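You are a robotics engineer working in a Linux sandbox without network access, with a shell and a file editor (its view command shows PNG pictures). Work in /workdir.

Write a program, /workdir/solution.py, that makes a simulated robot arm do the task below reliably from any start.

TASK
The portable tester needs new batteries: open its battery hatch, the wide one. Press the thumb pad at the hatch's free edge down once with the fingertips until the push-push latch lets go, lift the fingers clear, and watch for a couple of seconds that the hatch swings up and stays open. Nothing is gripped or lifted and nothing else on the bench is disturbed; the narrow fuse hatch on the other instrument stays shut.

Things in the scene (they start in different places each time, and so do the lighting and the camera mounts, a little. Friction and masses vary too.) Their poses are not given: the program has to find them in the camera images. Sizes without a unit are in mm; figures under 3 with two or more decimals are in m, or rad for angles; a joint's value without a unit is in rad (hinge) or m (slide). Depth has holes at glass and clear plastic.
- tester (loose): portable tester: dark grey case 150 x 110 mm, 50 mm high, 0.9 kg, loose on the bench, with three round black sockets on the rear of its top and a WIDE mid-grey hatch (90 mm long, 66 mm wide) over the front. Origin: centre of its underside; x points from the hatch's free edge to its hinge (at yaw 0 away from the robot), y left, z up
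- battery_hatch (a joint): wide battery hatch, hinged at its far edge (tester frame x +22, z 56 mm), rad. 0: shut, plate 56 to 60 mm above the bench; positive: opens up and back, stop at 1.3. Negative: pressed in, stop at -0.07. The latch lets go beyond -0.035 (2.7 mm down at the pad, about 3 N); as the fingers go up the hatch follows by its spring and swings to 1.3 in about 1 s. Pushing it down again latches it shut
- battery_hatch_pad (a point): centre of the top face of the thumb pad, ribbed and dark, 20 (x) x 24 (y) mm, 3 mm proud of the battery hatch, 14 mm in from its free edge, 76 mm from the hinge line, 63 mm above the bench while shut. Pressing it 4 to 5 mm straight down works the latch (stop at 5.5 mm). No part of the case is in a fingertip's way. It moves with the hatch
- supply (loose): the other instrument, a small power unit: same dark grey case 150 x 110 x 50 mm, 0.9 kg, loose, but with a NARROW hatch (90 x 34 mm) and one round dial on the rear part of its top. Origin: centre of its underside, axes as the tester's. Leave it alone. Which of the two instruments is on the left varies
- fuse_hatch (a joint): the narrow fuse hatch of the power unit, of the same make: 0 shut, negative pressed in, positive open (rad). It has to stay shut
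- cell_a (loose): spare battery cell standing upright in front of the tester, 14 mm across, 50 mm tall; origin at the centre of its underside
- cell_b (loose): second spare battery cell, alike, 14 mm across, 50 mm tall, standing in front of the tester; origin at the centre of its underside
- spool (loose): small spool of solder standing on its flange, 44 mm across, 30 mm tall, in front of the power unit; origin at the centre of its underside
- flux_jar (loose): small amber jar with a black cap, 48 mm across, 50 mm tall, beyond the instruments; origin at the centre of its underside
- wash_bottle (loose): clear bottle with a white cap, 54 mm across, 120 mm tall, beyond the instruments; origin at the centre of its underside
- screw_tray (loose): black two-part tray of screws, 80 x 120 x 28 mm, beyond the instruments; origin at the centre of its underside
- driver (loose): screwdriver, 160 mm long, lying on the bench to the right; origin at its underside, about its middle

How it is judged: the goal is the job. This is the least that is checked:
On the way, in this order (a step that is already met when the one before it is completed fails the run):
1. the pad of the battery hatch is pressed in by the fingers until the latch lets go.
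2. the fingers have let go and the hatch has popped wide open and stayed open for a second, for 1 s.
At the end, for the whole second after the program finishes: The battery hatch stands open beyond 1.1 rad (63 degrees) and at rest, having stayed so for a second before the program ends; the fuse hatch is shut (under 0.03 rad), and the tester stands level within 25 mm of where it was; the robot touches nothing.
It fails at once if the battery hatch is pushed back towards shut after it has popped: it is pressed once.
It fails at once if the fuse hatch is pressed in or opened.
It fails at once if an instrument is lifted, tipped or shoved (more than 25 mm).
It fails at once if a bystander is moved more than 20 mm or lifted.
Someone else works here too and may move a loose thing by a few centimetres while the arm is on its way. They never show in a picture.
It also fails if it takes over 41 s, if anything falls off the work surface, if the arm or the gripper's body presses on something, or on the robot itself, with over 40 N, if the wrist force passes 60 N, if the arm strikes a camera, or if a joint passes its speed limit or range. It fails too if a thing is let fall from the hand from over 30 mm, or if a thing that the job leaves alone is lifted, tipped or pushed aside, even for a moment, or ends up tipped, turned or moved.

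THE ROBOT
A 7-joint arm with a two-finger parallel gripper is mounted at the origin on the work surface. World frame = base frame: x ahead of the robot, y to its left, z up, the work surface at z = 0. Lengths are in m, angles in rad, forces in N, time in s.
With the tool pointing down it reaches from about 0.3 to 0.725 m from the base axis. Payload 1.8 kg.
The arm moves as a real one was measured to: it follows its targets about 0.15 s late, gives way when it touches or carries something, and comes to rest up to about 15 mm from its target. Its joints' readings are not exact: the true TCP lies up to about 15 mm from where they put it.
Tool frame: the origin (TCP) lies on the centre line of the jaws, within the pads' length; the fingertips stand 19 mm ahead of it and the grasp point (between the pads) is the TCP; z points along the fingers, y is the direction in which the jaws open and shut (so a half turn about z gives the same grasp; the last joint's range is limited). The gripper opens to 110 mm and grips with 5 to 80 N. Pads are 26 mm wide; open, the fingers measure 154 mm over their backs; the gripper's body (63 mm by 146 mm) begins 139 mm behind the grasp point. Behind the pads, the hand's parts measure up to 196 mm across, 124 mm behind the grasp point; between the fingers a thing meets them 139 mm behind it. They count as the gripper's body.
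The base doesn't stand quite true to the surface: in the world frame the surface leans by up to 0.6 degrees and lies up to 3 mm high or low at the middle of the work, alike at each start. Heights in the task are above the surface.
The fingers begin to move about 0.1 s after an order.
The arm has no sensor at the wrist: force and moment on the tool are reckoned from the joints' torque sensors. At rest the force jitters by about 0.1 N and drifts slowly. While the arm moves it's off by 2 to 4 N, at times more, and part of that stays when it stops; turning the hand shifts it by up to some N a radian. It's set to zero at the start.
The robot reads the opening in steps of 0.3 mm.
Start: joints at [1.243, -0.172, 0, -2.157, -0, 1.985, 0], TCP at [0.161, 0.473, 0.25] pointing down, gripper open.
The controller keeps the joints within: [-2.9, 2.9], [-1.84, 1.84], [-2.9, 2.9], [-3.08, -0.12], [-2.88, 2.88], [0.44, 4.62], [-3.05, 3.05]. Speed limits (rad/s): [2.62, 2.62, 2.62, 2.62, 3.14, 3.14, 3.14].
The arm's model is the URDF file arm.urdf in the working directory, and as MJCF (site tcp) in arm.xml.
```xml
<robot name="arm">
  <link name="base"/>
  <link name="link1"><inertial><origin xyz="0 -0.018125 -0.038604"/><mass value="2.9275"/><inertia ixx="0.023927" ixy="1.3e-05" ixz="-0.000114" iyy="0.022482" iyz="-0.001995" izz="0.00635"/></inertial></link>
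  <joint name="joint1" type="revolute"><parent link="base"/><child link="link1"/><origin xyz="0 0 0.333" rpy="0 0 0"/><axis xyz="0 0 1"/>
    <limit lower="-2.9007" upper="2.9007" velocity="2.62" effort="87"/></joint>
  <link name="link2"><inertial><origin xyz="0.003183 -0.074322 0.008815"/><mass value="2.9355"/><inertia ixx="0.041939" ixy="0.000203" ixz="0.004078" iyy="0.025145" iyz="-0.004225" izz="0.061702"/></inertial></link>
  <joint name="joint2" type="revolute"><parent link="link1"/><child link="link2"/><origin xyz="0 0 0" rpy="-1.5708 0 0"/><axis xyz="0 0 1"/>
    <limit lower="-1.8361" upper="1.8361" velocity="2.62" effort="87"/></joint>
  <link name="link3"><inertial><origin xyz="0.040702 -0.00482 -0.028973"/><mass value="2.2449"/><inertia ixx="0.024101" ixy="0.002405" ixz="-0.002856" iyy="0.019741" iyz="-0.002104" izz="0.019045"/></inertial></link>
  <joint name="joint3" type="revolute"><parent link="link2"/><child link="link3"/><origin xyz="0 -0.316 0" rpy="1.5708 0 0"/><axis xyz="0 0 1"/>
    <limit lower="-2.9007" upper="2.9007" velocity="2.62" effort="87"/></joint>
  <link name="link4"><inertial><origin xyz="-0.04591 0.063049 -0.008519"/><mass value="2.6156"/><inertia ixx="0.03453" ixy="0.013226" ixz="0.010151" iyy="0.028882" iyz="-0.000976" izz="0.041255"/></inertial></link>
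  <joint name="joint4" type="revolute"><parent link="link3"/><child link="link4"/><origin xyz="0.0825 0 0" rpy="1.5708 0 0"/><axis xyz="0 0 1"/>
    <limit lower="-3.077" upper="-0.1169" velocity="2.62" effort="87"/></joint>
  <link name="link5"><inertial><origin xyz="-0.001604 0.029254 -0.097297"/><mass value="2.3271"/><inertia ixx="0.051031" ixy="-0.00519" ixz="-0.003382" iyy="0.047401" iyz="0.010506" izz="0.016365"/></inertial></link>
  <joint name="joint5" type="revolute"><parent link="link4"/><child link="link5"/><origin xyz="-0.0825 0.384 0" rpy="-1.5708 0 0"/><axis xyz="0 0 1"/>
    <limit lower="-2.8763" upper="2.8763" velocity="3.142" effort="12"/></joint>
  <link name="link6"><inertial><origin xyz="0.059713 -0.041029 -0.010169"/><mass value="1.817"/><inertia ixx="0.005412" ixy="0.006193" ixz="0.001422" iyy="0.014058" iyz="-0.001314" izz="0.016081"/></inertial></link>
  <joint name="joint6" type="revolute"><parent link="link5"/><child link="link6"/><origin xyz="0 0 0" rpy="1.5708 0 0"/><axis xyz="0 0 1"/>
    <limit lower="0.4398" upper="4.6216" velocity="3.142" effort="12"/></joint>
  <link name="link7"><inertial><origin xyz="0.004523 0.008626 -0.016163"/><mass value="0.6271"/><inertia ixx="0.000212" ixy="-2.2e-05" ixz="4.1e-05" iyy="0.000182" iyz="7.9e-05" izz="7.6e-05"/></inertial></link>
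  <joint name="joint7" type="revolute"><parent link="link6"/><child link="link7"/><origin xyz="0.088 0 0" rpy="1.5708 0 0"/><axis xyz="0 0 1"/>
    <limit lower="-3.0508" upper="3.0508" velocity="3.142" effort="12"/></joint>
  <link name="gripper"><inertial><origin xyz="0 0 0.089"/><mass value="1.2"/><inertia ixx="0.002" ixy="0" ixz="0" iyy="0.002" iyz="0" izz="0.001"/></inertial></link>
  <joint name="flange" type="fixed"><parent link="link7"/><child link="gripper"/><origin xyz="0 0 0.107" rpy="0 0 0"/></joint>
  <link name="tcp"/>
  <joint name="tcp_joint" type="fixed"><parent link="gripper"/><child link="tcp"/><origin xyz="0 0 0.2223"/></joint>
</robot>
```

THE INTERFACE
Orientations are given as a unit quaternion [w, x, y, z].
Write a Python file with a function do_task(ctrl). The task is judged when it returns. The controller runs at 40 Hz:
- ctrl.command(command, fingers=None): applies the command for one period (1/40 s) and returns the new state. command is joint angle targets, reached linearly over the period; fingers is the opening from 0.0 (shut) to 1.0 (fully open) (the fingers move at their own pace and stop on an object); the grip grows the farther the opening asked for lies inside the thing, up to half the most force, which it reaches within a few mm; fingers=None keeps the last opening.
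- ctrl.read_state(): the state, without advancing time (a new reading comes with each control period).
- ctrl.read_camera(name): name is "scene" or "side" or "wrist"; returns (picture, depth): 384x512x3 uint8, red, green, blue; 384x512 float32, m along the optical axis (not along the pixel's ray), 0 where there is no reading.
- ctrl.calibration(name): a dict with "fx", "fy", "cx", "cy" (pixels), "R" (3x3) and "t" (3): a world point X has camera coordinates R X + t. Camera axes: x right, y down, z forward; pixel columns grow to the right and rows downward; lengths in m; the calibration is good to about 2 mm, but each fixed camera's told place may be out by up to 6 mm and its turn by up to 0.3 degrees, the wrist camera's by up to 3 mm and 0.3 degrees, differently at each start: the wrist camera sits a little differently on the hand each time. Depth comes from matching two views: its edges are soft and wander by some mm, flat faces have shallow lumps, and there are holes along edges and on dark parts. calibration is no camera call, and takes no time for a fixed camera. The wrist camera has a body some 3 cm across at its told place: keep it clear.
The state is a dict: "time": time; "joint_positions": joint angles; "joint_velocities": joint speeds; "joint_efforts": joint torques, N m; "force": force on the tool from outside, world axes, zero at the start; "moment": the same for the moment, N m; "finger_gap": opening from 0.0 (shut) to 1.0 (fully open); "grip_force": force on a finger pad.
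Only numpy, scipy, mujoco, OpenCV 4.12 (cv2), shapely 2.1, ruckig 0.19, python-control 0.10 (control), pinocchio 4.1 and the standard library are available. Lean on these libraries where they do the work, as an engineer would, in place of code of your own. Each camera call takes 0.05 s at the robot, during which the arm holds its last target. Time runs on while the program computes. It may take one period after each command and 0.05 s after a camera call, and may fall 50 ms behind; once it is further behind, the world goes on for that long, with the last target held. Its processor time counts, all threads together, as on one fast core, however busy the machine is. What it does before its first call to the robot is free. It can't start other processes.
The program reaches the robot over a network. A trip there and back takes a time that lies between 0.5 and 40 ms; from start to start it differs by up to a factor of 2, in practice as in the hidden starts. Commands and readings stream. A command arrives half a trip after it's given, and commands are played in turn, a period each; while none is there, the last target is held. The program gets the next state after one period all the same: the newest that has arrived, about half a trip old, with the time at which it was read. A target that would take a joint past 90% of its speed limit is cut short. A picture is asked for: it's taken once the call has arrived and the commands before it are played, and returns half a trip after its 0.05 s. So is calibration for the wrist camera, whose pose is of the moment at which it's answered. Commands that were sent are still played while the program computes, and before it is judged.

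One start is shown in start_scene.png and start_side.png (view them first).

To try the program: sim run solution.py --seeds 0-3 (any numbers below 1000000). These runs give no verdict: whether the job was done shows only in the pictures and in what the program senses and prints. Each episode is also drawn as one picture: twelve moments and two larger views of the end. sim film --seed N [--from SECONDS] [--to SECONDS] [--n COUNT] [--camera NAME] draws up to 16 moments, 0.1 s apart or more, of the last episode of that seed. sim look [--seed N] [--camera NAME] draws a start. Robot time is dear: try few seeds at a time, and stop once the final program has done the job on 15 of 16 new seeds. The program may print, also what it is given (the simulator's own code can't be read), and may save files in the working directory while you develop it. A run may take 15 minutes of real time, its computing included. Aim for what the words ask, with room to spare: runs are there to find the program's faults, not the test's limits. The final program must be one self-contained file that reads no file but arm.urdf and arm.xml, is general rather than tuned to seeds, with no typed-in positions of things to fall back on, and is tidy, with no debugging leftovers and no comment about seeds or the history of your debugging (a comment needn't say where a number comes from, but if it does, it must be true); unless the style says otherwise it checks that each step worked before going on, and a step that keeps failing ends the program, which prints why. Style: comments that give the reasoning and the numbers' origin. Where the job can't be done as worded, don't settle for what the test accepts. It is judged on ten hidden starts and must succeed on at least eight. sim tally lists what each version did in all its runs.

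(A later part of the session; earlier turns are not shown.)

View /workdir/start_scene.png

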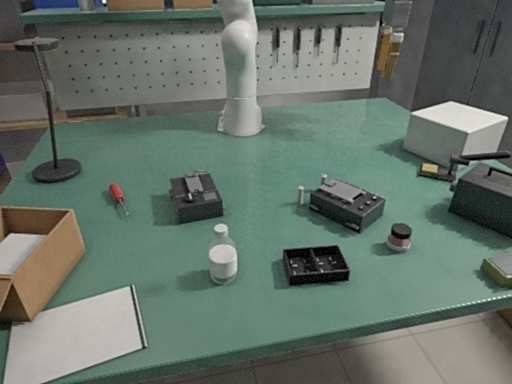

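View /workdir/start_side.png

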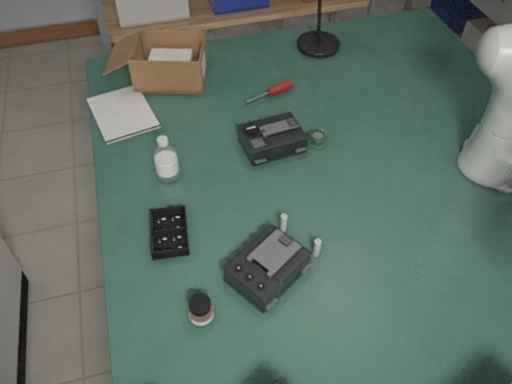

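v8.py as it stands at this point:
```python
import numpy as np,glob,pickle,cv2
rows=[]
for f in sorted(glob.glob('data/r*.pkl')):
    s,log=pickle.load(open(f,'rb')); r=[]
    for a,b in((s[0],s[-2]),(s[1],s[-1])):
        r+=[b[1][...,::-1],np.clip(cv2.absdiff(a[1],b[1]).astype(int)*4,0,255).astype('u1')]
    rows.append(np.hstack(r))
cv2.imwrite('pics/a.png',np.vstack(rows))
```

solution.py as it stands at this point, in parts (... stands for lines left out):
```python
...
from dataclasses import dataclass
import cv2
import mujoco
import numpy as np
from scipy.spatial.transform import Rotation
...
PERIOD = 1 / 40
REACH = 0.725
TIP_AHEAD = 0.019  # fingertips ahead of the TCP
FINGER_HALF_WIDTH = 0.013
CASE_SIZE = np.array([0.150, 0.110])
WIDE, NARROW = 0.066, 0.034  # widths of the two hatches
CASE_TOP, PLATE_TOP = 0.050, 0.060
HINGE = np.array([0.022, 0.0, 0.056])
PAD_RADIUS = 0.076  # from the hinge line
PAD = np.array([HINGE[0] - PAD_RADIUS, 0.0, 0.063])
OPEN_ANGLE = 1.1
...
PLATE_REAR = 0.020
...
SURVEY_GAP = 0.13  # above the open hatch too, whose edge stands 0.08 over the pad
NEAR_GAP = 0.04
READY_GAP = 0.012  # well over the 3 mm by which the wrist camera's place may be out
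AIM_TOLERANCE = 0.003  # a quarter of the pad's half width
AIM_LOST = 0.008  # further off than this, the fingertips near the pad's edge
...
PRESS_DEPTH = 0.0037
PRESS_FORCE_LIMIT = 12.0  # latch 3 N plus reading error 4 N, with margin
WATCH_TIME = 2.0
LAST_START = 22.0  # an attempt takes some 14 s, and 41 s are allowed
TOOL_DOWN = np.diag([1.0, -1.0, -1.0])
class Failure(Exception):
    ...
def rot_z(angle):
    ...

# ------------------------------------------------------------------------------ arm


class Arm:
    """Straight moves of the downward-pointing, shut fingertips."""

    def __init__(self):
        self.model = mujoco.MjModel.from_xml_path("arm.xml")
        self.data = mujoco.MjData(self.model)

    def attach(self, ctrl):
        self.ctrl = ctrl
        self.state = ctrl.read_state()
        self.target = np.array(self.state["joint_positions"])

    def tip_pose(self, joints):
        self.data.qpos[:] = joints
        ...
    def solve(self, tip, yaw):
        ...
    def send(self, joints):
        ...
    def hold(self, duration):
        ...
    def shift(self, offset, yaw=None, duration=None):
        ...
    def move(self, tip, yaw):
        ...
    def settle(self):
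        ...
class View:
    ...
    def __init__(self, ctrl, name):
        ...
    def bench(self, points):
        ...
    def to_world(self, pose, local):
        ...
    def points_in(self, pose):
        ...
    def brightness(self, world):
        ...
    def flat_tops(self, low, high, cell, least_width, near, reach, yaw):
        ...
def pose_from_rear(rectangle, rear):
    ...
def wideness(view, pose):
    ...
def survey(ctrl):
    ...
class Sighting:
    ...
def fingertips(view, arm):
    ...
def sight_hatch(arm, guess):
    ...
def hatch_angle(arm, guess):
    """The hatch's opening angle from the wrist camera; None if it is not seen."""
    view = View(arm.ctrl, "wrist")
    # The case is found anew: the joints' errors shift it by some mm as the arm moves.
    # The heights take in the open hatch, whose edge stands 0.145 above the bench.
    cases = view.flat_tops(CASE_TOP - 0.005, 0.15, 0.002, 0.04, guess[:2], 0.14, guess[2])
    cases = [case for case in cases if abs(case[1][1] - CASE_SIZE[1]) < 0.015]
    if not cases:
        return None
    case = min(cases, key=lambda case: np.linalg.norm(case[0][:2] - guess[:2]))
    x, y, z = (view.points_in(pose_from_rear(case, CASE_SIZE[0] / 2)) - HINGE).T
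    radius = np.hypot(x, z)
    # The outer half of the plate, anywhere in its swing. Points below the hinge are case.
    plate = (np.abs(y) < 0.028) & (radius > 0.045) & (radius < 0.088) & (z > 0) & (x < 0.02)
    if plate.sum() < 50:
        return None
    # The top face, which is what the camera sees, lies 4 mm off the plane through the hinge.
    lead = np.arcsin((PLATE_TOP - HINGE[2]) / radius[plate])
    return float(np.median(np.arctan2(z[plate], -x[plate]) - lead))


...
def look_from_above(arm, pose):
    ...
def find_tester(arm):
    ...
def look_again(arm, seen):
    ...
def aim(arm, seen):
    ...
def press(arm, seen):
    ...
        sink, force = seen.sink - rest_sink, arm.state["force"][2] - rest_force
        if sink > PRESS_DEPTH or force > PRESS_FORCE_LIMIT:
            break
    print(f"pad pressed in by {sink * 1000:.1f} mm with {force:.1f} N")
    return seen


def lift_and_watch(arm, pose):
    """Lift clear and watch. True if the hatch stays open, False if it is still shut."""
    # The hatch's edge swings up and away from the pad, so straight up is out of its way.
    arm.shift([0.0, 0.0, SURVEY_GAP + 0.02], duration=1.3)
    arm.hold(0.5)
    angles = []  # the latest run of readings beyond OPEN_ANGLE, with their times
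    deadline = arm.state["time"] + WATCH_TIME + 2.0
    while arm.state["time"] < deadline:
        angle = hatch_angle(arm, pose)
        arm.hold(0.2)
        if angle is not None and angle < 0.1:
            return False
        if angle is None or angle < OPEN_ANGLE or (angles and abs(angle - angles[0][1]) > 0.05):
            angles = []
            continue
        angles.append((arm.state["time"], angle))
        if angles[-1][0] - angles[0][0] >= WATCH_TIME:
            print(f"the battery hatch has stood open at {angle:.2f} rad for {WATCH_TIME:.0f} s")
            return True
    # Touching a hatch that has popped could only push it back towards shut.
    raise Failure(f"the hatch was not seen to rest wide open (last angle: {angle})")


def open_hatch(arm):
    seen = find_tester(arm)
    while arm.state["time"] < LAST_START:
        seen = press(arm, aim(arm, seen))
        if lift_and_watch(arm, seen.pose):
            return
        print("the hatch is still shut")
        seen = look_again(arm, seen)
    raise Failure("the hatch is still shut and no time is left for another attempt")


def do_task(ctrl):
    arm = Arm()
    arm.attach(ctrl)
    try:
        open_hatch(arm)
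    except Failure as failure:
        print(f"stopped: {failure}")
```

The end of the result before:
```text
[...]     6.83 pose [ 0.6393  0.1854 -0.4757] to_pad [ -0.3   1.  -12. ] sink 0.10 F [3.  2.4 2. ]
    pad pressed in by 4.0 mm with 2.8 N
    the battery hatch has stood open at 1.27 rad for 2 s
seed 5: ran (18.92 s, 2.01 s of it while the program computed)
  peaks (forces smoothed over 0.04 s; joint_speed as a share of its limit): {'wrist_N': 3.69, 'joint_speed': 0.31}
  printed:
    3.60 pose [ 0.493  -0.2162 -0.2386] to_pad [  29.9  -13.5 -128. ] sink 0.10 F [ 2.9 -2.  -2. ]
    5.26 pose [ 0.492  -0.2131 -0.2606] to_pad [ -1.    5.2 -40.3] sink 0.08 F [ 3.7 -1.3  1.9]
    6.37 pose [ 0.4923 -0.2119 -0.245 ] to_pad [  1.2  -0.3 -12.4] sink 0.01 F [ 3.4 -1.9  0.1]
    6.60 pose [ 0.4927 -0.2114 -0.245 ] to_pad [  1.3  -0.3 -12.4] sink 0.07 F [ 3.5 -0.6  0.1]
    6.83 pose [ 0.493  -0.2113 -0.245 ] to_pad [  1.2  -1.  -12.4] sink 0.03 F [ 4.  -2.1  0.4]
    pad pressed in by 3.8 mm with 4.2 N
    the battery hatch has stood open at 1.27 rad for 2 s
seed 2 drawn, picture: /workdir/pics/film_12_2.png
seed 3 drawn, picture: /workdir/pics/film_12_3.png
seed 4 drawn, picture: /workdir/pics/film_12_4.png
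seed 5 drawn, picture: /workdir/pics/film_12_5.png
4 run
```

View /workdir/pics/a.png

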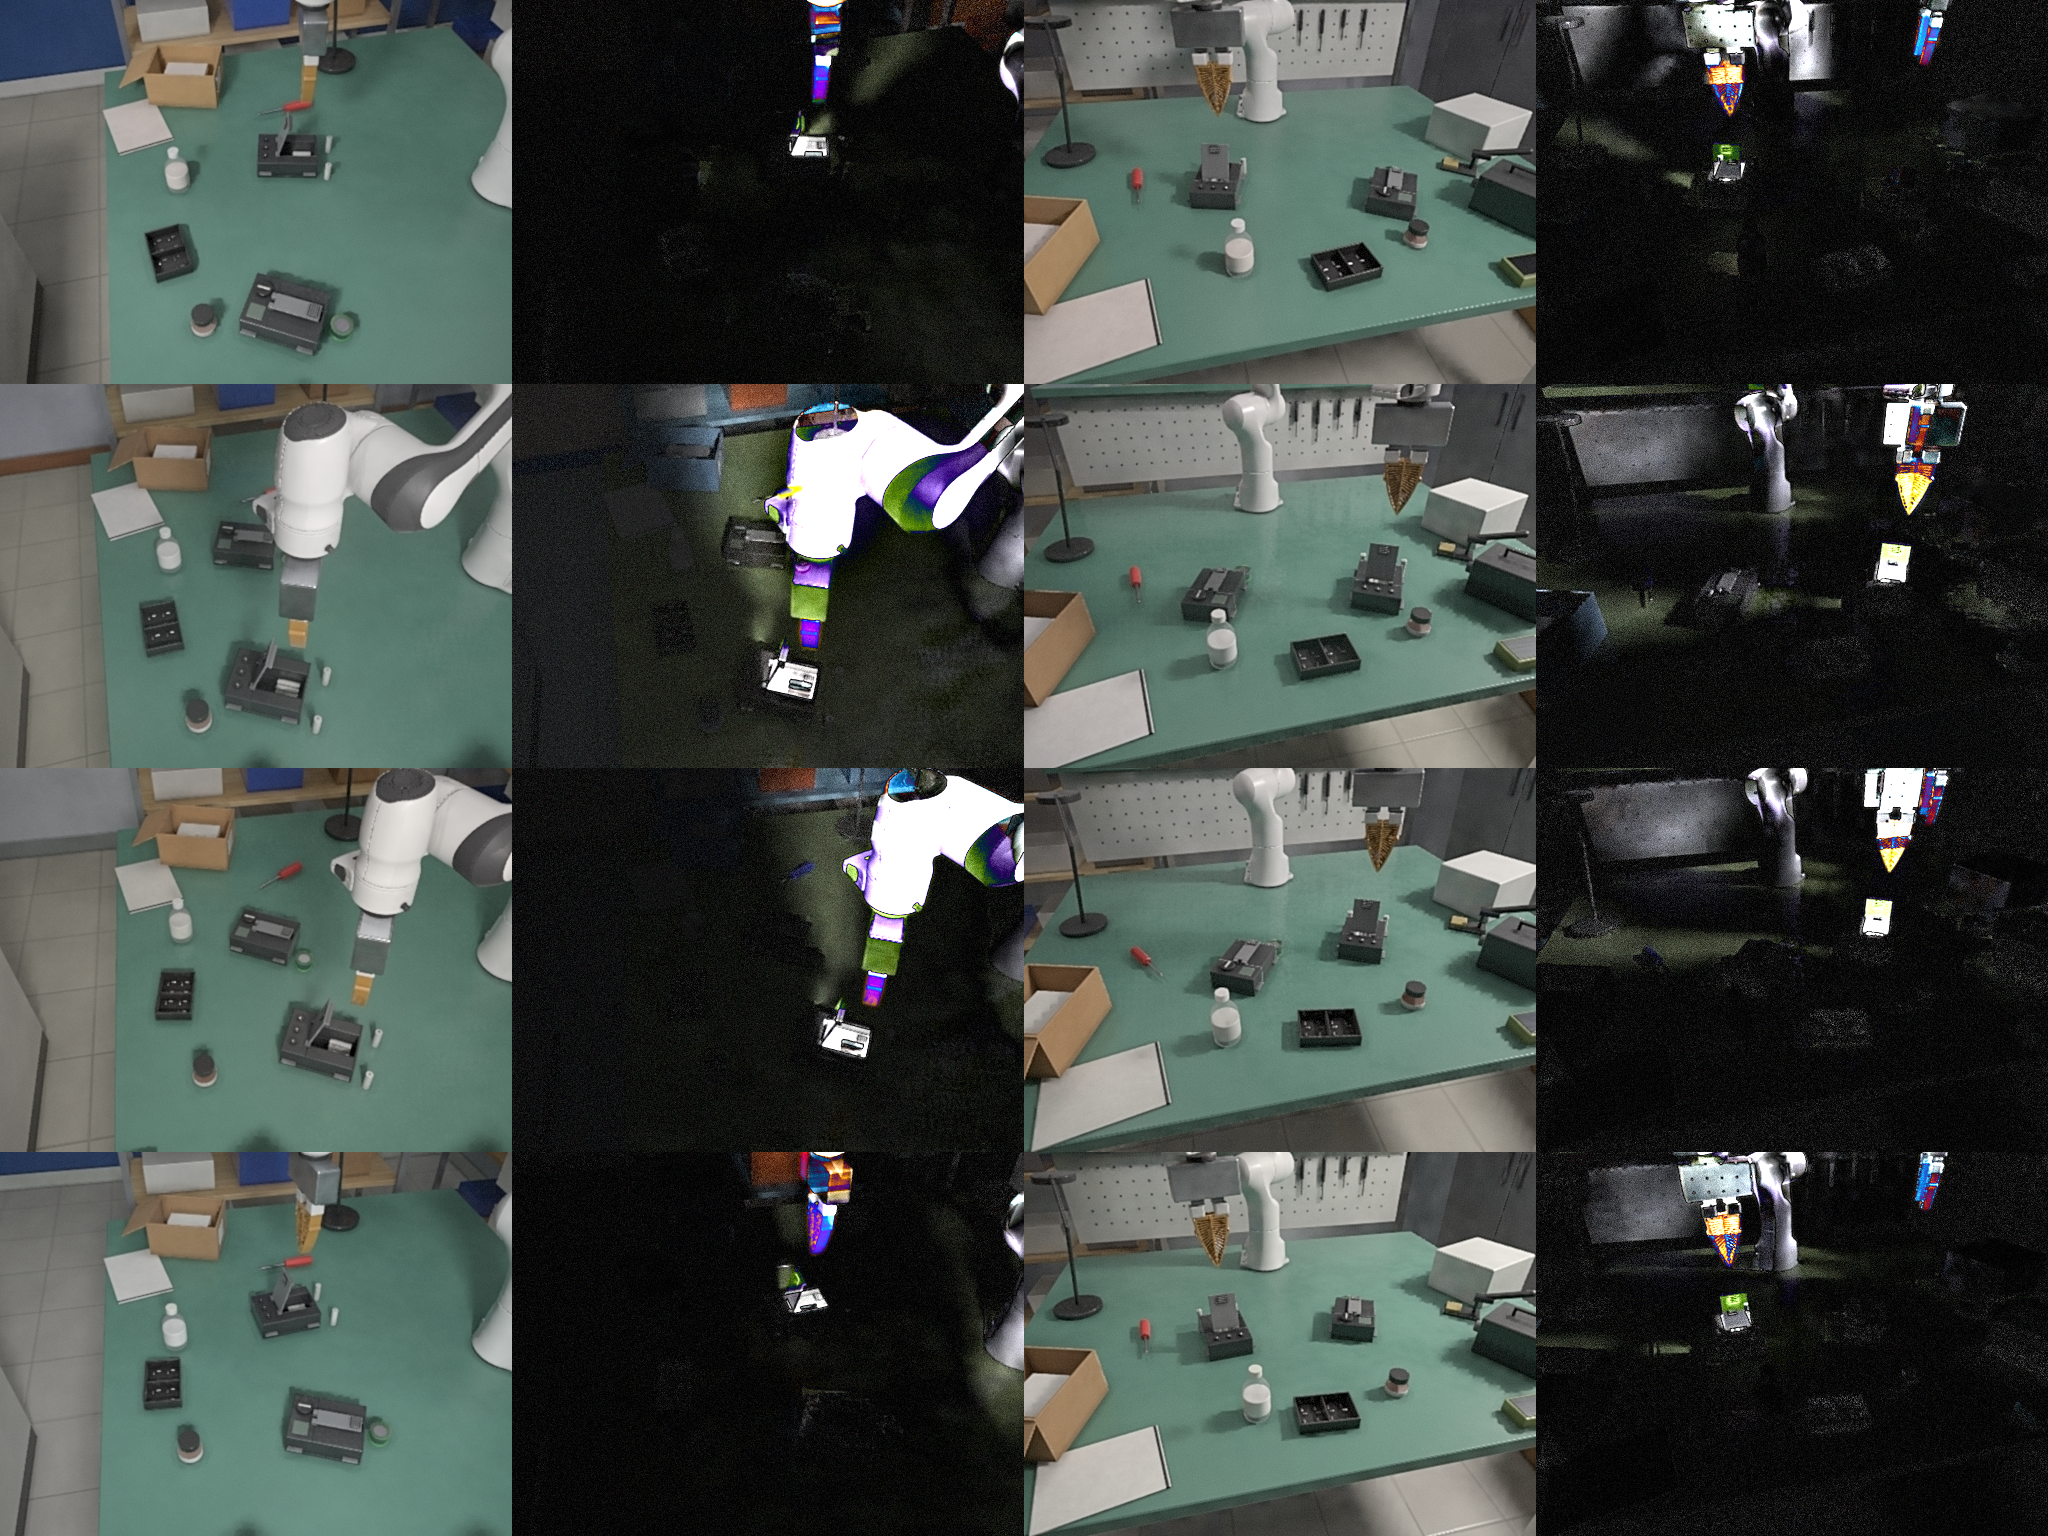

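```bash
cd /workdir; python - <<'E'
s=open('solution.py').read()
def rep(a,b):
    global s
    assert s.count(a)==1,a
    s=s.replace(a,b)
rep("0.15, 0.002, 0.04,","0.15, 0.001, 0.04,")
rep('''def lift_and_watch(arm, pose):
    """Lift clear and watch. True if the hatch stays open, False if it is still shut."""
    # The hatch's edge swings up and away from the pad, so straight up is out of its way.
    arm.shift([0.0, 0.0, SURVEY_GAP + 0.02], duration=1.3)
    arm.hold(0.5)
''','''def lift(arm):
    """Go straight up, ahead of the hatch, whose edge swings up and away from the pad."""
    arm.shift([0.0, 0.0, SURVEY_GAP + 0.02], duration=1.3)
    arm.hold(0.5)  # the hatch takes about 1 s for its swing


def watch(arm, pose):
    """True once the hatch has rested wide open for WATCH_TIME, False if it is still shut."""
''')
rep('''        if angle is None or angle < OPEN_ANGLE or (angles and abs(angle - angles[0][1]) > 0.05):
''','''        # Readings of the resting hatch scatter by up to 0.04; a swinging one moves far more.
        if angle is None or angle < OPEN_ANGLE or (angles and abs(angle - angles[0][1]) > 0.08):
''')
rep('''        seen = press(arm, aim(arm, seen))
        if lift_and_watch(arm, seen.pose):
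''','''        seen = aim(arm, seen)
        try:
            seen = press(arm, seen)
        finally:
            lift(arm)
        if watch(arm, seen.pose):
''')
rep('''    def __init__(self):
        self.model = mujoco.MjModel.from_xml_path("arm.xml")
        self.data = mujoco.MjData(self.model)

    def attach(self, ctrl):
''','''    def __init__(self, ctrl):
        self.model = mujoco.MjModel.from_xml_path("arm.xml")
        self.data = mujoco.MjData(self.model)
''')
rep('''    arm = Arm()
    arm.attach(ctrl)
    try:
        open_hatch(arm)
''','''    try:
        open_hatch(Arm(ctrl))
''')
open('solution.py','w').write(s)
E
cat > fa.py <<'E'
_sv=survey
def survey(c):
    r=_sv(c)[::-1]; r[1]=r[1]+[.035,.03,.25]; return r
_s2=sight_hatch; n=[0]
def sight_hatch(arm,g):
    s=_s2(arm,g)
    if s and n[0]==0 and -s.to_pad[2]<.05:
        n[0]=1; print('JUMP'); arm.shift([.045,0,0]); arm.settle(); return _s2(arm,g+[.045,0,0])
    return s
E
cat > fb.py <<'E'
_s2=sight_hatch; n=[0]
def sight_hatch(arm,g):
    s=_s2(arm,g)
    if s and n[0]==0 and -s.to_pad[2]<.009:
        n[0]=1; print('JUMP'); arm.shift([0,.035,0.003]); arm.settle(); return _s2(arm,g)
    return s
E
cat > fc.py <<'E'
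_p=press; PRESS_DEPTH=.0008
def press(arm,s):
    global PRESS_DEPTH
    r=_p(arm,s); PRESS_DEPTH=.0037; return r
E
sed -i '/pickle.dump/d' tail.py
i=6; for f in fa fb fc; do cat solution.py tail.py $f.py > dev_$f.py; sim run dev_$f.py --seeds $i > o_$f.txt; awk '/to_pad/{n++; if(n>7)next} !/to_pad/{n=0} 1' o_$f.txt; i=$((i+1)); done
```

```text
seed 6: ran (24.59 s)
  peaks (forces smoothed over 0.04 s; joint_speed as a share of its limit): {'wrist_N': 3.63, 'joint_speed': 0.3}
  printed:
    none
    none
    5.85 pose [ 0.5744  0.163  -0.1394] to_pad [   1.5  -22.2 -122. ] sink 0.04 F [ 1.2 -2.3  0.1]
    7.28 pose [ 0.573   0.1651 -0.1489] to_pad [ -1.5   3.  -41.2] sink 0.05 F [-0.4 -3.8  1.5]
    JUMP
    none
    9.92 pose [ 0.5739  0.1621 -0.1566] to_pad [  17.2   -4.6 -122.6] sink 0.15 F [-0.5 -2.  -0.7]
    11.28 pose [ 0.5729  0.1653 -0.1478] to_pad [  7.3   9.2 -39.3] sink 0.08 F [ 1.7 -3.8  1.1]
    12.16 pose [ 0.5734  0.1656 -0.1391] to_pad [  1.5   1.1 -41.8] sink 0.04 F [-0.9 -3.6 -0.9]
    13.17 pose [ 0.5734  0.1658 -0.1419] to_pad [ -1.6   0.6 -10. ] sink 0.20 F [ 0.9 -3.3 -0.9]
    13.38 pose [ 0.5727  0.1663 -0.1149] to_pad [ -2.4  -0.6 -10. ] sink 0.22 F [ 1.2 -3.7 -0.9]
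    13.58 pose [ 0.5729  0.166  -0.1355] to_pad [ -2.1  -0.  -10. ] sink 0.05 F [ 1.1 -4.6 -0.8]
    13.79 pose [ 0.5733  0.1669 -0.0907] to_pad [ -1.7  -1.5 -10.1] sink 0.11 F [ 1.1 -4.8 -0.5]
    pad pressed in by 3.8 mm with 4.3 N
    20.67 angle 1.2816640425912358
    20.98 angle 1.2796034954777642
    21.27 angle 1.2795504225562764
    21.58 angle 1.2757193797968323
    21.89 angle 1.276913441997461
    22.20 angle 1.2824495321079863
    22.51 angle 1.279630832488294
    22.82 angle 1.2800145797670937
    the battery hatch has stood open at 1.28 rad for 2 s
seed 6 drawn, picture: /workdir/pics/film_13_6.png
1 run
seed 7: ran (25.8 s, 0.15 s of it while the program computed)
  peaks (forces smoothed over 0.04 s; joint_speed as a share of its limit): {'wrist_N': 3.62, 'joint_speed': 0.27}
  printed:
    3.24 pose [ 0.5315 -0.1552 -0.3303] to_pad [  29.6  -21.5 -125.7] sink 0.01 F [-0.6 -2.  -0.8]
    4.88 pose [ 0.5312 -0.1516 -0.3081] to_pad [ -0.8   3.9 -40.1] sink 0.05 F [-0.6 -1.8  2.4]
    5.91 pose [ 0.5312 -0.151  -0.3142] to_pad [  0.8   0.9 -11.9] sink 0.06 F [ 0.1 -1.   0.9]
    6.14 pose [ 0.5313 -0.1503 -0.3218] to_pad [  1.1   1.7 -12. ] sink 0.16 F [-0.6 -1.4  0.9]
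    6.38 pose [ 0.5316 -0.1504 -0.311 ] to_pad [  1.    0.3 -11.9] sink 0.09 F [-1.4 -1.6  1.8]
    6.62 pose [ 0.5313 -0.1506 -0.3142] to_pad [  0.5  -0.3 -12.1] sink 0.10 F [-0.4 -1.9  3.2]
    6.85 pose [ 0.5318 -0.1506 -0.2954] to_pad [  0.5  -1.2 -11.7] sink 0.10 F [ 0.1 -2.1  1.9]
    JUMP
    8.50 pose [ 0.5327 -0.1511 -0.3081] to_pad [ -2.9 -36.4  -4.6] sink 0.05 F [-0.5 -4.4 -0.2]
    the tester is no longer under the fingertips
    pad pressed in by -0.0 mm with -1.1 N
    10.44 angle 0.005650554323475273
    the hatch is still shut
    10.78 pose [ 0.5307 -0.1556 -0.3218] to_pad [ -12.   -45.1 -153.7] sink 0.02 F [-0.8 -1.2 -1.2]
    12.36 pose [ 0.5308 -0.1517 -0.3136] to_pad [ 11.2   9.2 -43.9] sink 0.19 F [ 0.5 -2.8  0.1]
    13.32 pose [ 0.5314 -0.1518 -0.3218] to_pad [  2.4  -0.5 -39.2] sink 0.12 F [ 0.  -3.1  1.2]
    14.38 pose [ 0.5317 -0.1505 -0.2942] to_pad [ -1.1   0.3 -10.5] sink 0.06 F [-2.3 -4.   0.5]
    14.62 pose [ 0.5314 -0.15   -0.2985] to_pad [ -1.2   0.9 -10.6] sink 0.21 F [-2.2 -3.9  0.2]
    14.85 pose [ 0.5319 -0.1503 -0.2954] to_pad [ -1.   -0.2 -10.6] sink -0.00 F [-1.8 -4.7  0.2]
    15.08 pose [ 0.5316 -0.1505 -0.3129] to_pad [ -1.2   0.2 -10.6] sink -0.02 F [-1.2 -4.   0.1]
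    pad pressed in by 3.9 mm with 2.2 N
    21.95 angle 1.2883477642883068
    22.29 angle 1.2836331350891972
    22.62 angle 1.2846644208767803
    22.96 angle 1.284794239148592
    23.29 angle 1.2734493234667374
    23.62 angle 1.2851934918369288
    23.97 angle 1.2922895407332935
    the battery hatch has stood open at 1.29 rad for 2 s
seed 7 drawn, picture: /workdir/pics/film_14_7.png
1 run
seed 8: ran (26.77 s, 0.22 s of it while the program computed)
  peaks (forces smoothed over 0.04 s; joint_speed as a share of its limit): {'wrist_N': 3.6, 'joint_speed': 0.18}
  printed:
    2.54 pose [0.5406 0.2427 0.3743] to_pad [  36.3    0.6 -123.7] sink 0.12 F [-0.8  4.4  0.1]
    4.11 pose [0.5385 0.2443 0.3709] to_pad [ -2.8   1.7 -40.4] sink 0.17 F [-2.2  3.3 -1. ]
    5.09 pose [0.5385 0.2456 0.3709] to_pad [ -1.7   4.  -11.3] sink -0.02 F [-1.2  3.9  1.5]
    5.75 pose [0.5383 0.2457 0.3709] to_pad [ -0.2   0.2 -11.1] sink -0.15 F [-0.7  3.3 -1.3]
    5.96 pose [0.5388 0.2458 0.3721] to_pad [  0.4   0.1 -11.1] sink -0.07 F [-0.6  2.9 -0.7]
    6.17 pose [0.5385 0.2456 0.3693] to_pad [  0.2  -0.1 -11.1] sink -0.16 F [-0.4  2.2 -0.9]
    6.38 pose [0.5385 0.2455 0.3805] to_pad [  0.6  -1.3 -11.1] sink -0.06 F [-0.5  3.  -0.8]
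    pad pressed in by 1.2 mm with 4.6 N
    11.82 angle 0.0042556785601302605
    the hatch is still shut
    12.13 pose [0.5401 0.241  0.343 ] to_pad [  -4.7  -13.4 -138.6] sink 0.07 F [-0.7  2.2 -1.9]
    13.62 pose [0.5389 0.2443 0.364 ] to_pad [  5.2  10.2 -42.4] sink 0.09 F [-1.1  4.3  0.9]
    14.46 pose [0.5395 0.2444 0.3547] to_pad [  3.    3.6 -40.6] sink 0.09 F [ 0.7  3.4 -0.7]
    15.52 pose [0.5387 0.2458 0.3948] to_pad [-2.2 -1.3 -9.6] sink -0.10 F [-1.3  4.7 -0.6]
    15.72 pose [0.5385 0.2457 0.3709] to_pad [-3.3  0.5 -9.8] sink -0.18 F [-1.2  4.4 -0.9]
    15.93 pose [0.5385 0.2458 0.373 ] to_pad [-3.   0.  -9.8] sink -0.09 F [-0.6  4.5 -0.8]
    16.14 pose [0.5382 0.2456 0.3805] to_pad [-3.  -0.7 -9.8] sink -0.09 F [-0.7  3.9 -1. ]
    pad pressed in by 3.9 mm with 3.4 N
    22.75 angle 1.2888001843877892
    23.07 angle 1.2786631714844978
    23.38 angle 1.2841085645075865
    23.70 angle 1.2759062826969774
    24.02 angle 1.287941171752714
    24.33 angle 1.287863776784529
    24.65 angle 1.2867597716460504
    24.97 angle 1.2888091478706336
    the battery hatch has stood open at 1.29 rad for 2 s
seed 8 drawn, picture: /workdir/pics/film_15_8.png
1 run
```

```bash
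cd /workdir; sed -n '1,60p;275,420p' solution.py; sim run solution.py --seeds 100-107
```

```text
"""Open the tester's push-push battery hatch with one press of the shut fingertips.

1. The fixed cameras find the two cases and tell the wide hatch from the narrow.
2. The wrist camera sees the hatch and the fingertips in the same depth picture, so
   their offset is free of the errors of the joint readings and of the camera mount.
3. The fingers go down in small steps while the camera measures how far the hatch has
   sunk. The latch's 3 N is no more than the error of the force reading, so force
   serves only as a guard.
4. The fingers lift clear and the camera watches that the hatch stands open.

Lengths are in m, angles in rad. "Tester frame" is the one in the task description.
"""
from dataclasses import dataclass

import cv2
import mujoco
import numpy as np
from scipy.spatial.transform import Rotation

cv2.setNumThreads(1)  # the processor time of all threads counts

# From the task description.
PERIOD = 1 / 40
REACH = 0.725
TIP_AHEAD = 0.019  # fingertips ahead of the TCP
FINGER_HALF_WIDTH = 0.013
CASE_SIZE = np.array([0.150, 0.110])
WIDE, NARROW = 0.066, 0.034  # widths of the two hatches
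CASE_TOP, PLATE_TOP = 0.050, 0.060
HINGE = np.array([0.022, 0.0, 0.056])
PAD_RADIUS = 0.076  # from the hinge line
PAD = np.array([HINGE[0] - PAD_RADIUS, 0.0, 0.063])
OPEN_ANGLE = 1.1

# Measured in wrist pictures: the plate's rear edge, between its two hinge knuckles.
PLATE_REAR = 0.020

# Heights of the fingertips above the pad.
SURVEY_GAP = 0.13  # above the open hatch too, whose edge stands 0.08 over the pad
NEAR_GAP = 0.04
READY_GAP = 0.012  # well over the 3 mm by which the wrist camera's place may be out

AIM_TOLERANCE = 0.003  # a quarter of the pad's half width
AIM_LOST = 0.008  # further off than this, the fingertips near the pad's edge
# The latch lets go at 2.7 mm and the stop is at 5.5 mm; the lagging arm runs on some 0.6 mm.
PRESS_DEPTH = 0.0037
PRESS_FORCE_LIMIT = 12.0  # latch 3 N plus reading error 4 N, with margin
WATCH_TIME = 2.0
LAST_START = 22.0  # an attempt takes some 14 s, and 41 s are allowed

TOOL_DOWN = np.diag([1.0, -1.0, -1.0])


class Failure(Exception):
    """A step could not be completed; the message says why."""


def rot_z(angle):
    return Rotation.from_euler("z", angle).as_matrix()

    local = (view.points - tip) @ axes
    face = local[(np.abs(local[:, 0] - FINGER_HALF_WIDTH) < 0.007) & (np.abs(local[:, 1]) < 0.03)
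                 & (local[:, 2] > -0.045) & (local[:, 2] < -0.015)]
    if len(face) < 100:
        raise Failure("the wrist camera does not see the fingers")
    sides = np.percentile(face[:, 1], [5, 95])
    return tip + axes @ [np.median(face[:, 0]) - FINGER_HALF_WIDTH, sides.mean(), 0.0]


def sight_hatch(arm, guess):
    """Measure the wide hatch near pose `guess`; None if there is no shut wide hatch."""
    view = View(arm.ctrl, "wrist")
    # Half way between case top and plate; the opening cuts off the hinge knuckles.
    plates = view.flat_tops((CASE_TOP + PLATE_TOP) / 2, PAD[2] + 0.005, 0.001, 0.024,
                            guess[:2], 0.14, guess[2])
    plates = [plate for plate in plates if abs(plate[1][1] - WIDE) < 0.01 and plate[1][0] < 0.1]
    if not plates:
        return None
    pose = pose_from_rear(max(plates, key=lambda plate: plate[1][0]), PLATE_REAR)

    # The plate's height against the case top on both sides of it, between pad and hinge.
    x, y, z = view.points_in(pose).T
    radius = HINGE[0] - x
    band = (radius > 0.040) & (radius < 0.058) & (z > CASE_TOP - 0.006) & (z < PAD[2] + 0.003)
    strips = [band & (np.abs(y) < 0.026),
              band & (np.abs(y - 0.045) < 0.005), band & (np.abs(y + 0.045) < 0.005)]
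    if min(strip.sum() for strip in strips) < 20:
        return None
    plate, left, right = (np.median(z[strip]) for strip in strips)
    drop = PLATE_TOP - CASE_TOP - (plate - (left + right) / 2)
    sink = drop * PAD_RADIUS / radius[strips[0]].mean()
    return Sighting(pose, view.to_world(pose, PAD) - fingertips(view, arm), sink)


def hatch_angle(arm, guess):
    """The hatch's opening angle from the wrist camera; None if it is not seen."""
    view = View(arm.ctrl, "wrist")
    # The case is found anew: the joints' errors shift it by some mm as the arm moves.
    # The heights take in the open hatch, whose edge stands 0.145 above the bench.
    cases = view.flat_tops(CASE_TOP - 0.005, 0.15, 0.001, 0.04, guess[:2], 0.14, guess[2])
    cases = [case for case in cases if abs(case[1][1] - CASE_SIZE[1]) < 0.015]
    if not cases:
        return None
    case = min(cases, key=lambda case: np.linalg.norm(case[0][:2] - guess[:2]))
    x, y, z = (view.points_in(pose_from_rear(case, CASE_SIZE[0] / 2)) - HINGE).T
    radius = np.hypot(x, z)
    # The outer half of the plate, anywhere in its swing. Points below the hinge are case.
    plate = (np.abs(y) < 0.028) & (radius > 0.045) & (radius < 0.088) & (z > 0) & (x < 0.02)
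    if plate.sum() < 50:
        return None
    # The top face, which is what the camera sees, lies 4 mm off the plane through the hinge.
    lead = np.arcsin((PLATE_TOP - HINGE[2]) / radius[plate])
    return float(np.median(np.arctan2(z[plate], -x[plate]) - lead))


# ---------------------------------------------------------------------------- steps


def look_from_above(arm, pose):
    """Sight the hatch from where it stays in view if someone has moved it by a few cm."""
    # 20 mm in front of the pad, so that the fingers hide less of the hatch.
    over = rot_z(pose[2]) @ (PAD + [-0.02, 0.0, SURVEY_GAP]) + [pose[0], pose[1], 0.0]
    arm.move(over, pose[2])
    arm.settle()
    return sight_hatch(arm, pose) or sight_hatch(arm, pose)


def find_tester(arm):
    """Bring the fingers over the instrument that the wrist camera confirms as the tester."""
    for _ in range(2):
        for pose in survey(arm.ctrl)[:2]:
            seen = look_from_above(arm, pose)
            if seen:
                return seen
    raise Failure("no instrument with a shut wide hatch was found")


def look_again(arm, seen):
    fresh = sight_hatch(arm, seen.pose) or look_from_above(arm, seen.pose)
    if fresh is None:
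        raise Failure("the wrist camera has lost the battery hatch")
    return fresh


def aim(arm, seen):
    """Come down to READY_GAP over the pad, correcting by a new picture after each move.

    The moves are relative, so the arm's resting error drops out too. The fingers only
    come close once they are over the pad, in case someone has moved the tester.
    """
    for _ in range(8):
        off, gap = np.linalg.norm(seen.to_pad[:2]), -seen.to_pad[2]
        if off < AIM_TOLERANCE and gap < READY_GAP + 0.004:
            return seen
        next_gap = READY_GAP if off < AIM_LOST and gap < NEAR_GAP + 0.015 else NEAR_GAP
        arm.shift(seen.to_pad + [0.0, 0.0, next_gap], seen.pose[2])
        arm.settle()
        seen = look_again(arm, seen)
    raise Failure("the fingertips could not be lined up with the pad")


def press(arm, seen):
    """Step down until the pad has sunk by PRESS_DEPTH. Returns the last sighting.

    The target never goes back up on the way, so the latch is worked just once.
    """
    rest_sink, rest_force = seen.sink, arm.state["force"][2]
    travel = sink = force = 0.0
    # The target has to run on past gap and stroke by the arm's resting error and give.
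    while travel < READY_GAP + PRESS_DEPTH + 0.025:
        touching = sink > 0.001
        off = seen.to_pad[:2]
        if not touching and np.linalg.norm(off) > AIM_LOST:
            print("the tester is no longer under the fingertips")
            break
        step = 0.0005 if touching else 0.0008 if -seen.to_pad[2] < 0.006 else 0.0015
        sideways = np.zeros(2) if touching else 0.15 * off  # low gain: the arm lags a step
        arm.shift(np.r_[sideways, -step], duration=0.1)
        travel += step
        fresh = sight_hatch(arm, seen.pose) or sight_hatch(arm, seen.pose)
        if fresh is None:
            print("the hatch went out of sight during the press")
            break
        seen = fresh
        sink, force = seen.sink - rest_sink, arm.state["force"][2] - rest_force
        if sink > PRESS_DEPTH or force > PRESS_FORCE_LIMIT:
            break
    print(f"pad pressed in by {sink * 1000:.1f} mm with {force:.1f} N")
    return seen


def lift(arm):
    """Go straight up, ahead of the hatch, whose edge swings up and away from the pad."""
    arm.shift([0.0, 0.0, SURVEY_GAP + 0.02], duration=1.3)
    arm.hold(0.5)  # the hatch takes about 1 s for its swing


def watch(arm, pose):
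    """True once the hatch has rested wide open for WATCH_TIME, False if it is still shut."""
    angles = []  # the latest run of readings beyond OPEN_ANGLE, with their times
    deadline = arm.state["time"] + WATCH_TIME + 2.0
    while arm.state["time"] < deadline:
        angle = hatch_angle(arm, pose)
        arm.hold(0.2)
        if angle is not None and angle < 0.1:
            return False
seed 100: ran (17.46 s, 0.19 s of it while the program computed)
  peaks (forces smoothed over 0.04 s; joint_speed as a share of its limit): {'wrist_N': 3.51, 'joint_speed': 0.2}
  printed:
    pad pressed in by 3.9 mm with 2.1 N
    the battery hatch has stood open at 1.27 rad for 2 s
seed 101: ran (17.57 s, 0.05 s of it while the program computed)
  peaks (forces smoothed over 0.04 s; joint_speed as a share of its limit): {'wrist_N': 3.74, 'joint_speed': 0.26}
  printed:
    pad pressed in by 4.3 mm with 3.7 N
    the battery hatch has stood open at 1.30 rad for 2 s
seed 102: ran (16.31 s)
  peaks (forces smoothed over 0.04 s; joint_speed as a share of its limit): {'wrist_N': 3.67, 'joint_speed': 0.19}
  printed:
    pad pressed in by 4.2 mm with 4.9 N
    the battery hatch has stood open at 1.28 rad for 2 s
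seed 103: ran (17.62 s, 0.32 s of it while the program computed)
  peaks (forces smoothed over 0.04 s; joint_speed as a share of its limit): {'wrist_N': 3.62, 'joint_speed': 0.46}
  printed:
    pad pressed in by 3.8 mm with 4.6 N
    the battery hatch has stood open at 1.32 rad for 2 s
seed 104: ran (16.95 s, 0.05 s of it while the program computed)
  peaks (forces smoothed over 0.04 s; joint_speed as a share of its limit): {'wrist_N': 3.6, 'joint_speed': 0.2}
  printed:
    pad pressed in by 4.0 mm with 0.3 N
    the battery hatch has stood open at 1.28 rad for 2 s
seed 105: ran (16.54 s)
  peaks (forces smoothed over 0.04 s; joint_speed as a share of its limit): {'wrist_N': 3.61, 'joint_speed': 0.17}
  printed:
    pad pressed in by 3.8 mm with 4.1 N
    the battery hatch has stood open at 1.29 rad for 2 s
seed 106: ran (18.44 s)
  peaks (forces smoothed over 0.04 s; joint_speed as a share of its limit): {'wrist_N': 3.67, 'joint_speed': 0.37}
  printed:
    pad pressed in by 3.8 mm with 1.9 N
    the battery hatch has stood open at 1.30 rad for 2 s
seed 107: ran (16.15 s, 0.05 s of it while the program computed)
  peaks (forces smoothed over 0.04 s; joint_speed as a share of its limit): {'wrist_N': 3.64, 'joint_speed': 0.17}
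  printed:
    pad pressed in by 4.1 mm with 3.3 N
    the battery hatch has stood open at 1.29 rad for 2 s
seed 100 drawn, picture: /workdir/pics/film_23_100.png
seed 101 drawn, picture: /workdir/pics/film_23_101.png
seed 102 drawn, picture: /workdir/pics/film_23_102.png
seed 103 drawn, picture: /workdir/pics/film_23_103.png
seed 104 drawn, picture: /workdir/pics/film_23_104.png
seed 105 drawn, picture: /workdir/pics/film_23_105.png
seed 106 drawn, picture: /workdir/pics/film_23_106.png
seed 107 drawn, picture: /workdir/pics/film_23_107.png
8 run
```

```bash
cd /workdir; python - <<'E'
s=open('solution.py').read()
a="   their offset is free of the errors of the joint readings and of the camera mount.\n"
assert a in s
open('solution.py','w').write(s.replace(a,"   the errors of the joint readings and the camera mount hardly affect the aim.\n"))
E
sim run solution.py --seeds 108-115 | grep -v printed; sim tally; python - <<'E'
import cv2,glob,numpy as np
T=[]
for s in range(100,116):
    im=cv2.imread(glob.glob(f'pics/film_*_{s}.png')[0])
    t=np.hstack([im[:225,:300],im[450:675,900:],cv2.resize(im[675:,:600],(300,225),interpolation=cv2.INTER_AREA)]); cv2.putText(t,str(s),(5,215),0,.7,(0,255,255),2); T.append(t)
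cv2.imwrite('pics/a.png',np.vstack([np.hstack(T[i:i+2]) for i in range(0,16,2)]))
E
```

View /workdir/pics/a.png

```text
seed 108: ran (16.57 s, 0.16 s of it while the program computed)
  peaks (forces smoothed over 0.04 s; joint_speed as a share of its limit): {'wrist_N': 3.62, 'joint_speed': 0.17}
    pad pressed in by 4.0 mm with 2.5 N
    the battery hatch has stood open at 1.28 rad for 2 s
seed 109: ran (16.89 s, 0.12 s of it while the program computed)
  peaks (forces smoothed over 0.04 s; joint_speed as a share of its limit): {'wrist_N': 3.63, 'joint_speed': 0.27}
    pad pressed in by 3.9 mm with 2.3 N
    the battery hatch has stood open at 1.28 rad for 2 s
seed 110: ran (16.68 s, 0.15 s of it while the program computed)
  peaks (forces smoothed over 0.04 s; joint_speed as a share of its limit): {'wrist_N': 3.66, 'joint_speed': 0.26}
    pad pressed in by 4.0 mm with 2.8 N
    the battery hatch has stood open at 1.29 rad for 2 s
seed 111: ran (16.78 s, 0.05 s of it while the program computed)
  peaks (forces smoothed over 0.04 s; joint_speed as a share of its limit): {'wrist_N': 3.69, 'joint_speed': 0.2}
    pad pressed in by 4.0 mm with 2.6 N
    the battery hatch has stood open at 1.27 rad for 2 s
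seed 112: ran (17.94 s, 0.06 s of it while the program computed)
  peaks (forces smoothed over 0.04 s; joint_speed as a share of its limit): {'wrist_N': 3.53, 'joint_speed': 0.24}
    pad pressed in by 3.9 mm with 2.7 N
    the battery hatch has stood open at 1.27 rad for 2 s
seed 113: ran (17.86 s, 0.12 s of it while the program computed)
  peaks (forces smoothed over 0.04 s; joint_speed as a share of its limit): {'wrist_N': 3.74, 'joint_speed': 0.2}
    pad pressed in by 4.1 mm with 3.7 N
    the battery hatch has stood open at 1.29 rad for 2 s
seed 114: ran (16.39 s)
  peaks (forces smoothed over 0.04 s; joint_speed as a share of its limit): {'wrist_N': 3.69, 'joint_speed': 0.26}
    pad pressed in by 3.8 mm with 2.1 N
    the battery hatch has stood open at 1.29 rad for 2 s
seed 115: ran (16.09 s)
  peaks (forces smoothed over 0.04 s; joint_speed as a share of its limit): {'wrist_N': 3.63, 'joint_speed': 0.42}
    pad pressed in by 3.7 mm with 2.5 N
    the battery hatch has stood open at 1.29 rad for 2 s
seed 108 drawn, picture: /workdir/pics/film_31_108.png
seed 109 drawn, picture: /workdir/pics/film_31_109.png
seed 110 drawn, picture: /workdir/pics/film_31_110.png
seed 111 drawn, picture: /workdir/pics/film_31_111.png
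seed 112 drawn, picture: /workdir/pics/film_31_112.png
seed 113 drawn, picture: /workdir/pics/film_31_113.png
seed 114 drawn, picture: /workdir/pics/film_31_114.png
seed 115 drawn, picture: /workdir/pics/film_31_115.png
8 run
version 1, grab.py: 4 runs, on seeds 0-3; peak wrist force 0 N, highest fall 0 mm, largest shift of a thing to be left alone 0 mm
version 2, t1.py: 2 runs, on seeds 0-1; peak wrist force 2 N, highest fall 0 mm, largest shift of a thing to be left alone 0 mm
version 3, dev.py: 2 runs, on seeds 0-1; peak wrist force 4 N, highest fall 0 mm, largest shift of a thing to be left alone 0 mm
version 4, dev.py: 4 runs, on seeds 2-5; peak wrist force 4 N, highest fall 0 mm, largest shift of a thing to be left alone 0 mm
version 5, dev_fa.py: 1 runs, on seeds 6; peak wrist force 4 N, highest fall 0 mm, largest shift of a thing to be left alone 0 mm
version 6, dev_fb.py: 1 runs, on seeds 7; peak wrist force 4 N, highest fall 0 mm, largest shift of a thing to be left alone 0 mm
version 7, dev_fc.py: 1 runs, on seeds 8; peak wrist force 4 N, highest fall 0 mm, largest shift of a thing to be left alone 0 mm
version 8, solution.py: 8 runs, on seeds 100-107; peak wrist force 4 N, highest fall 0 mm, largest shift of a thing to be left alone 0 mm
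version 9, solution.py as it stands: 8 runs, on seeds 108-115; peak wrist force 4 N, highest fall 0 mm, largest shift of a thing to be left alone 0 mm
```

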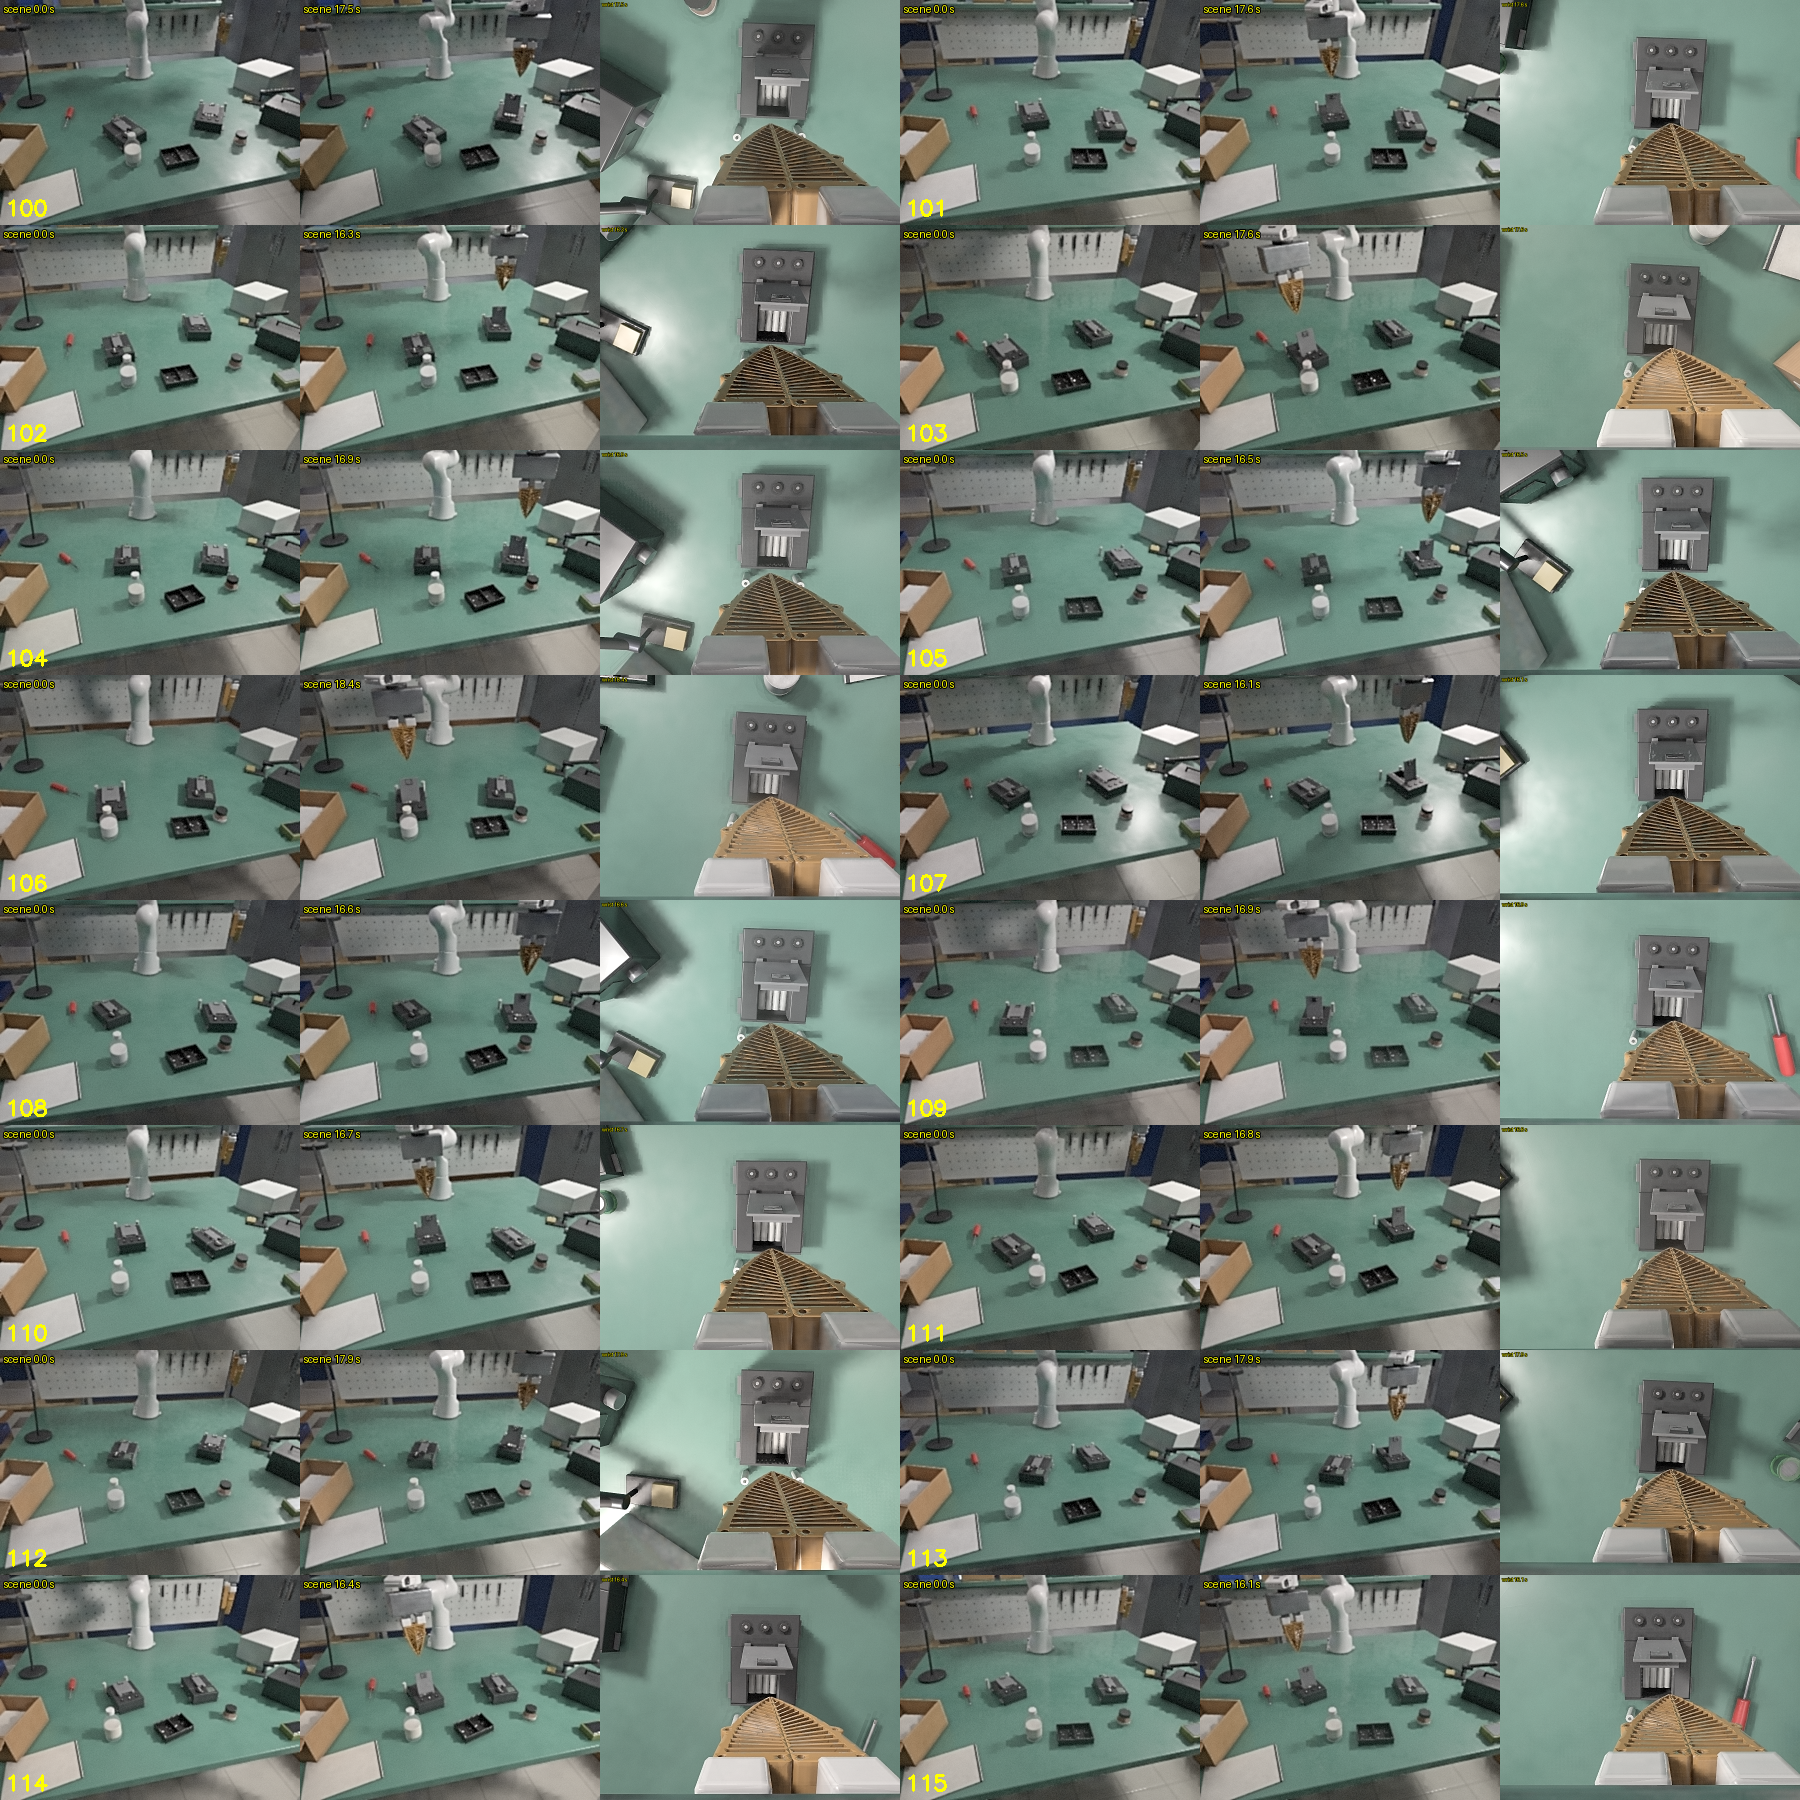

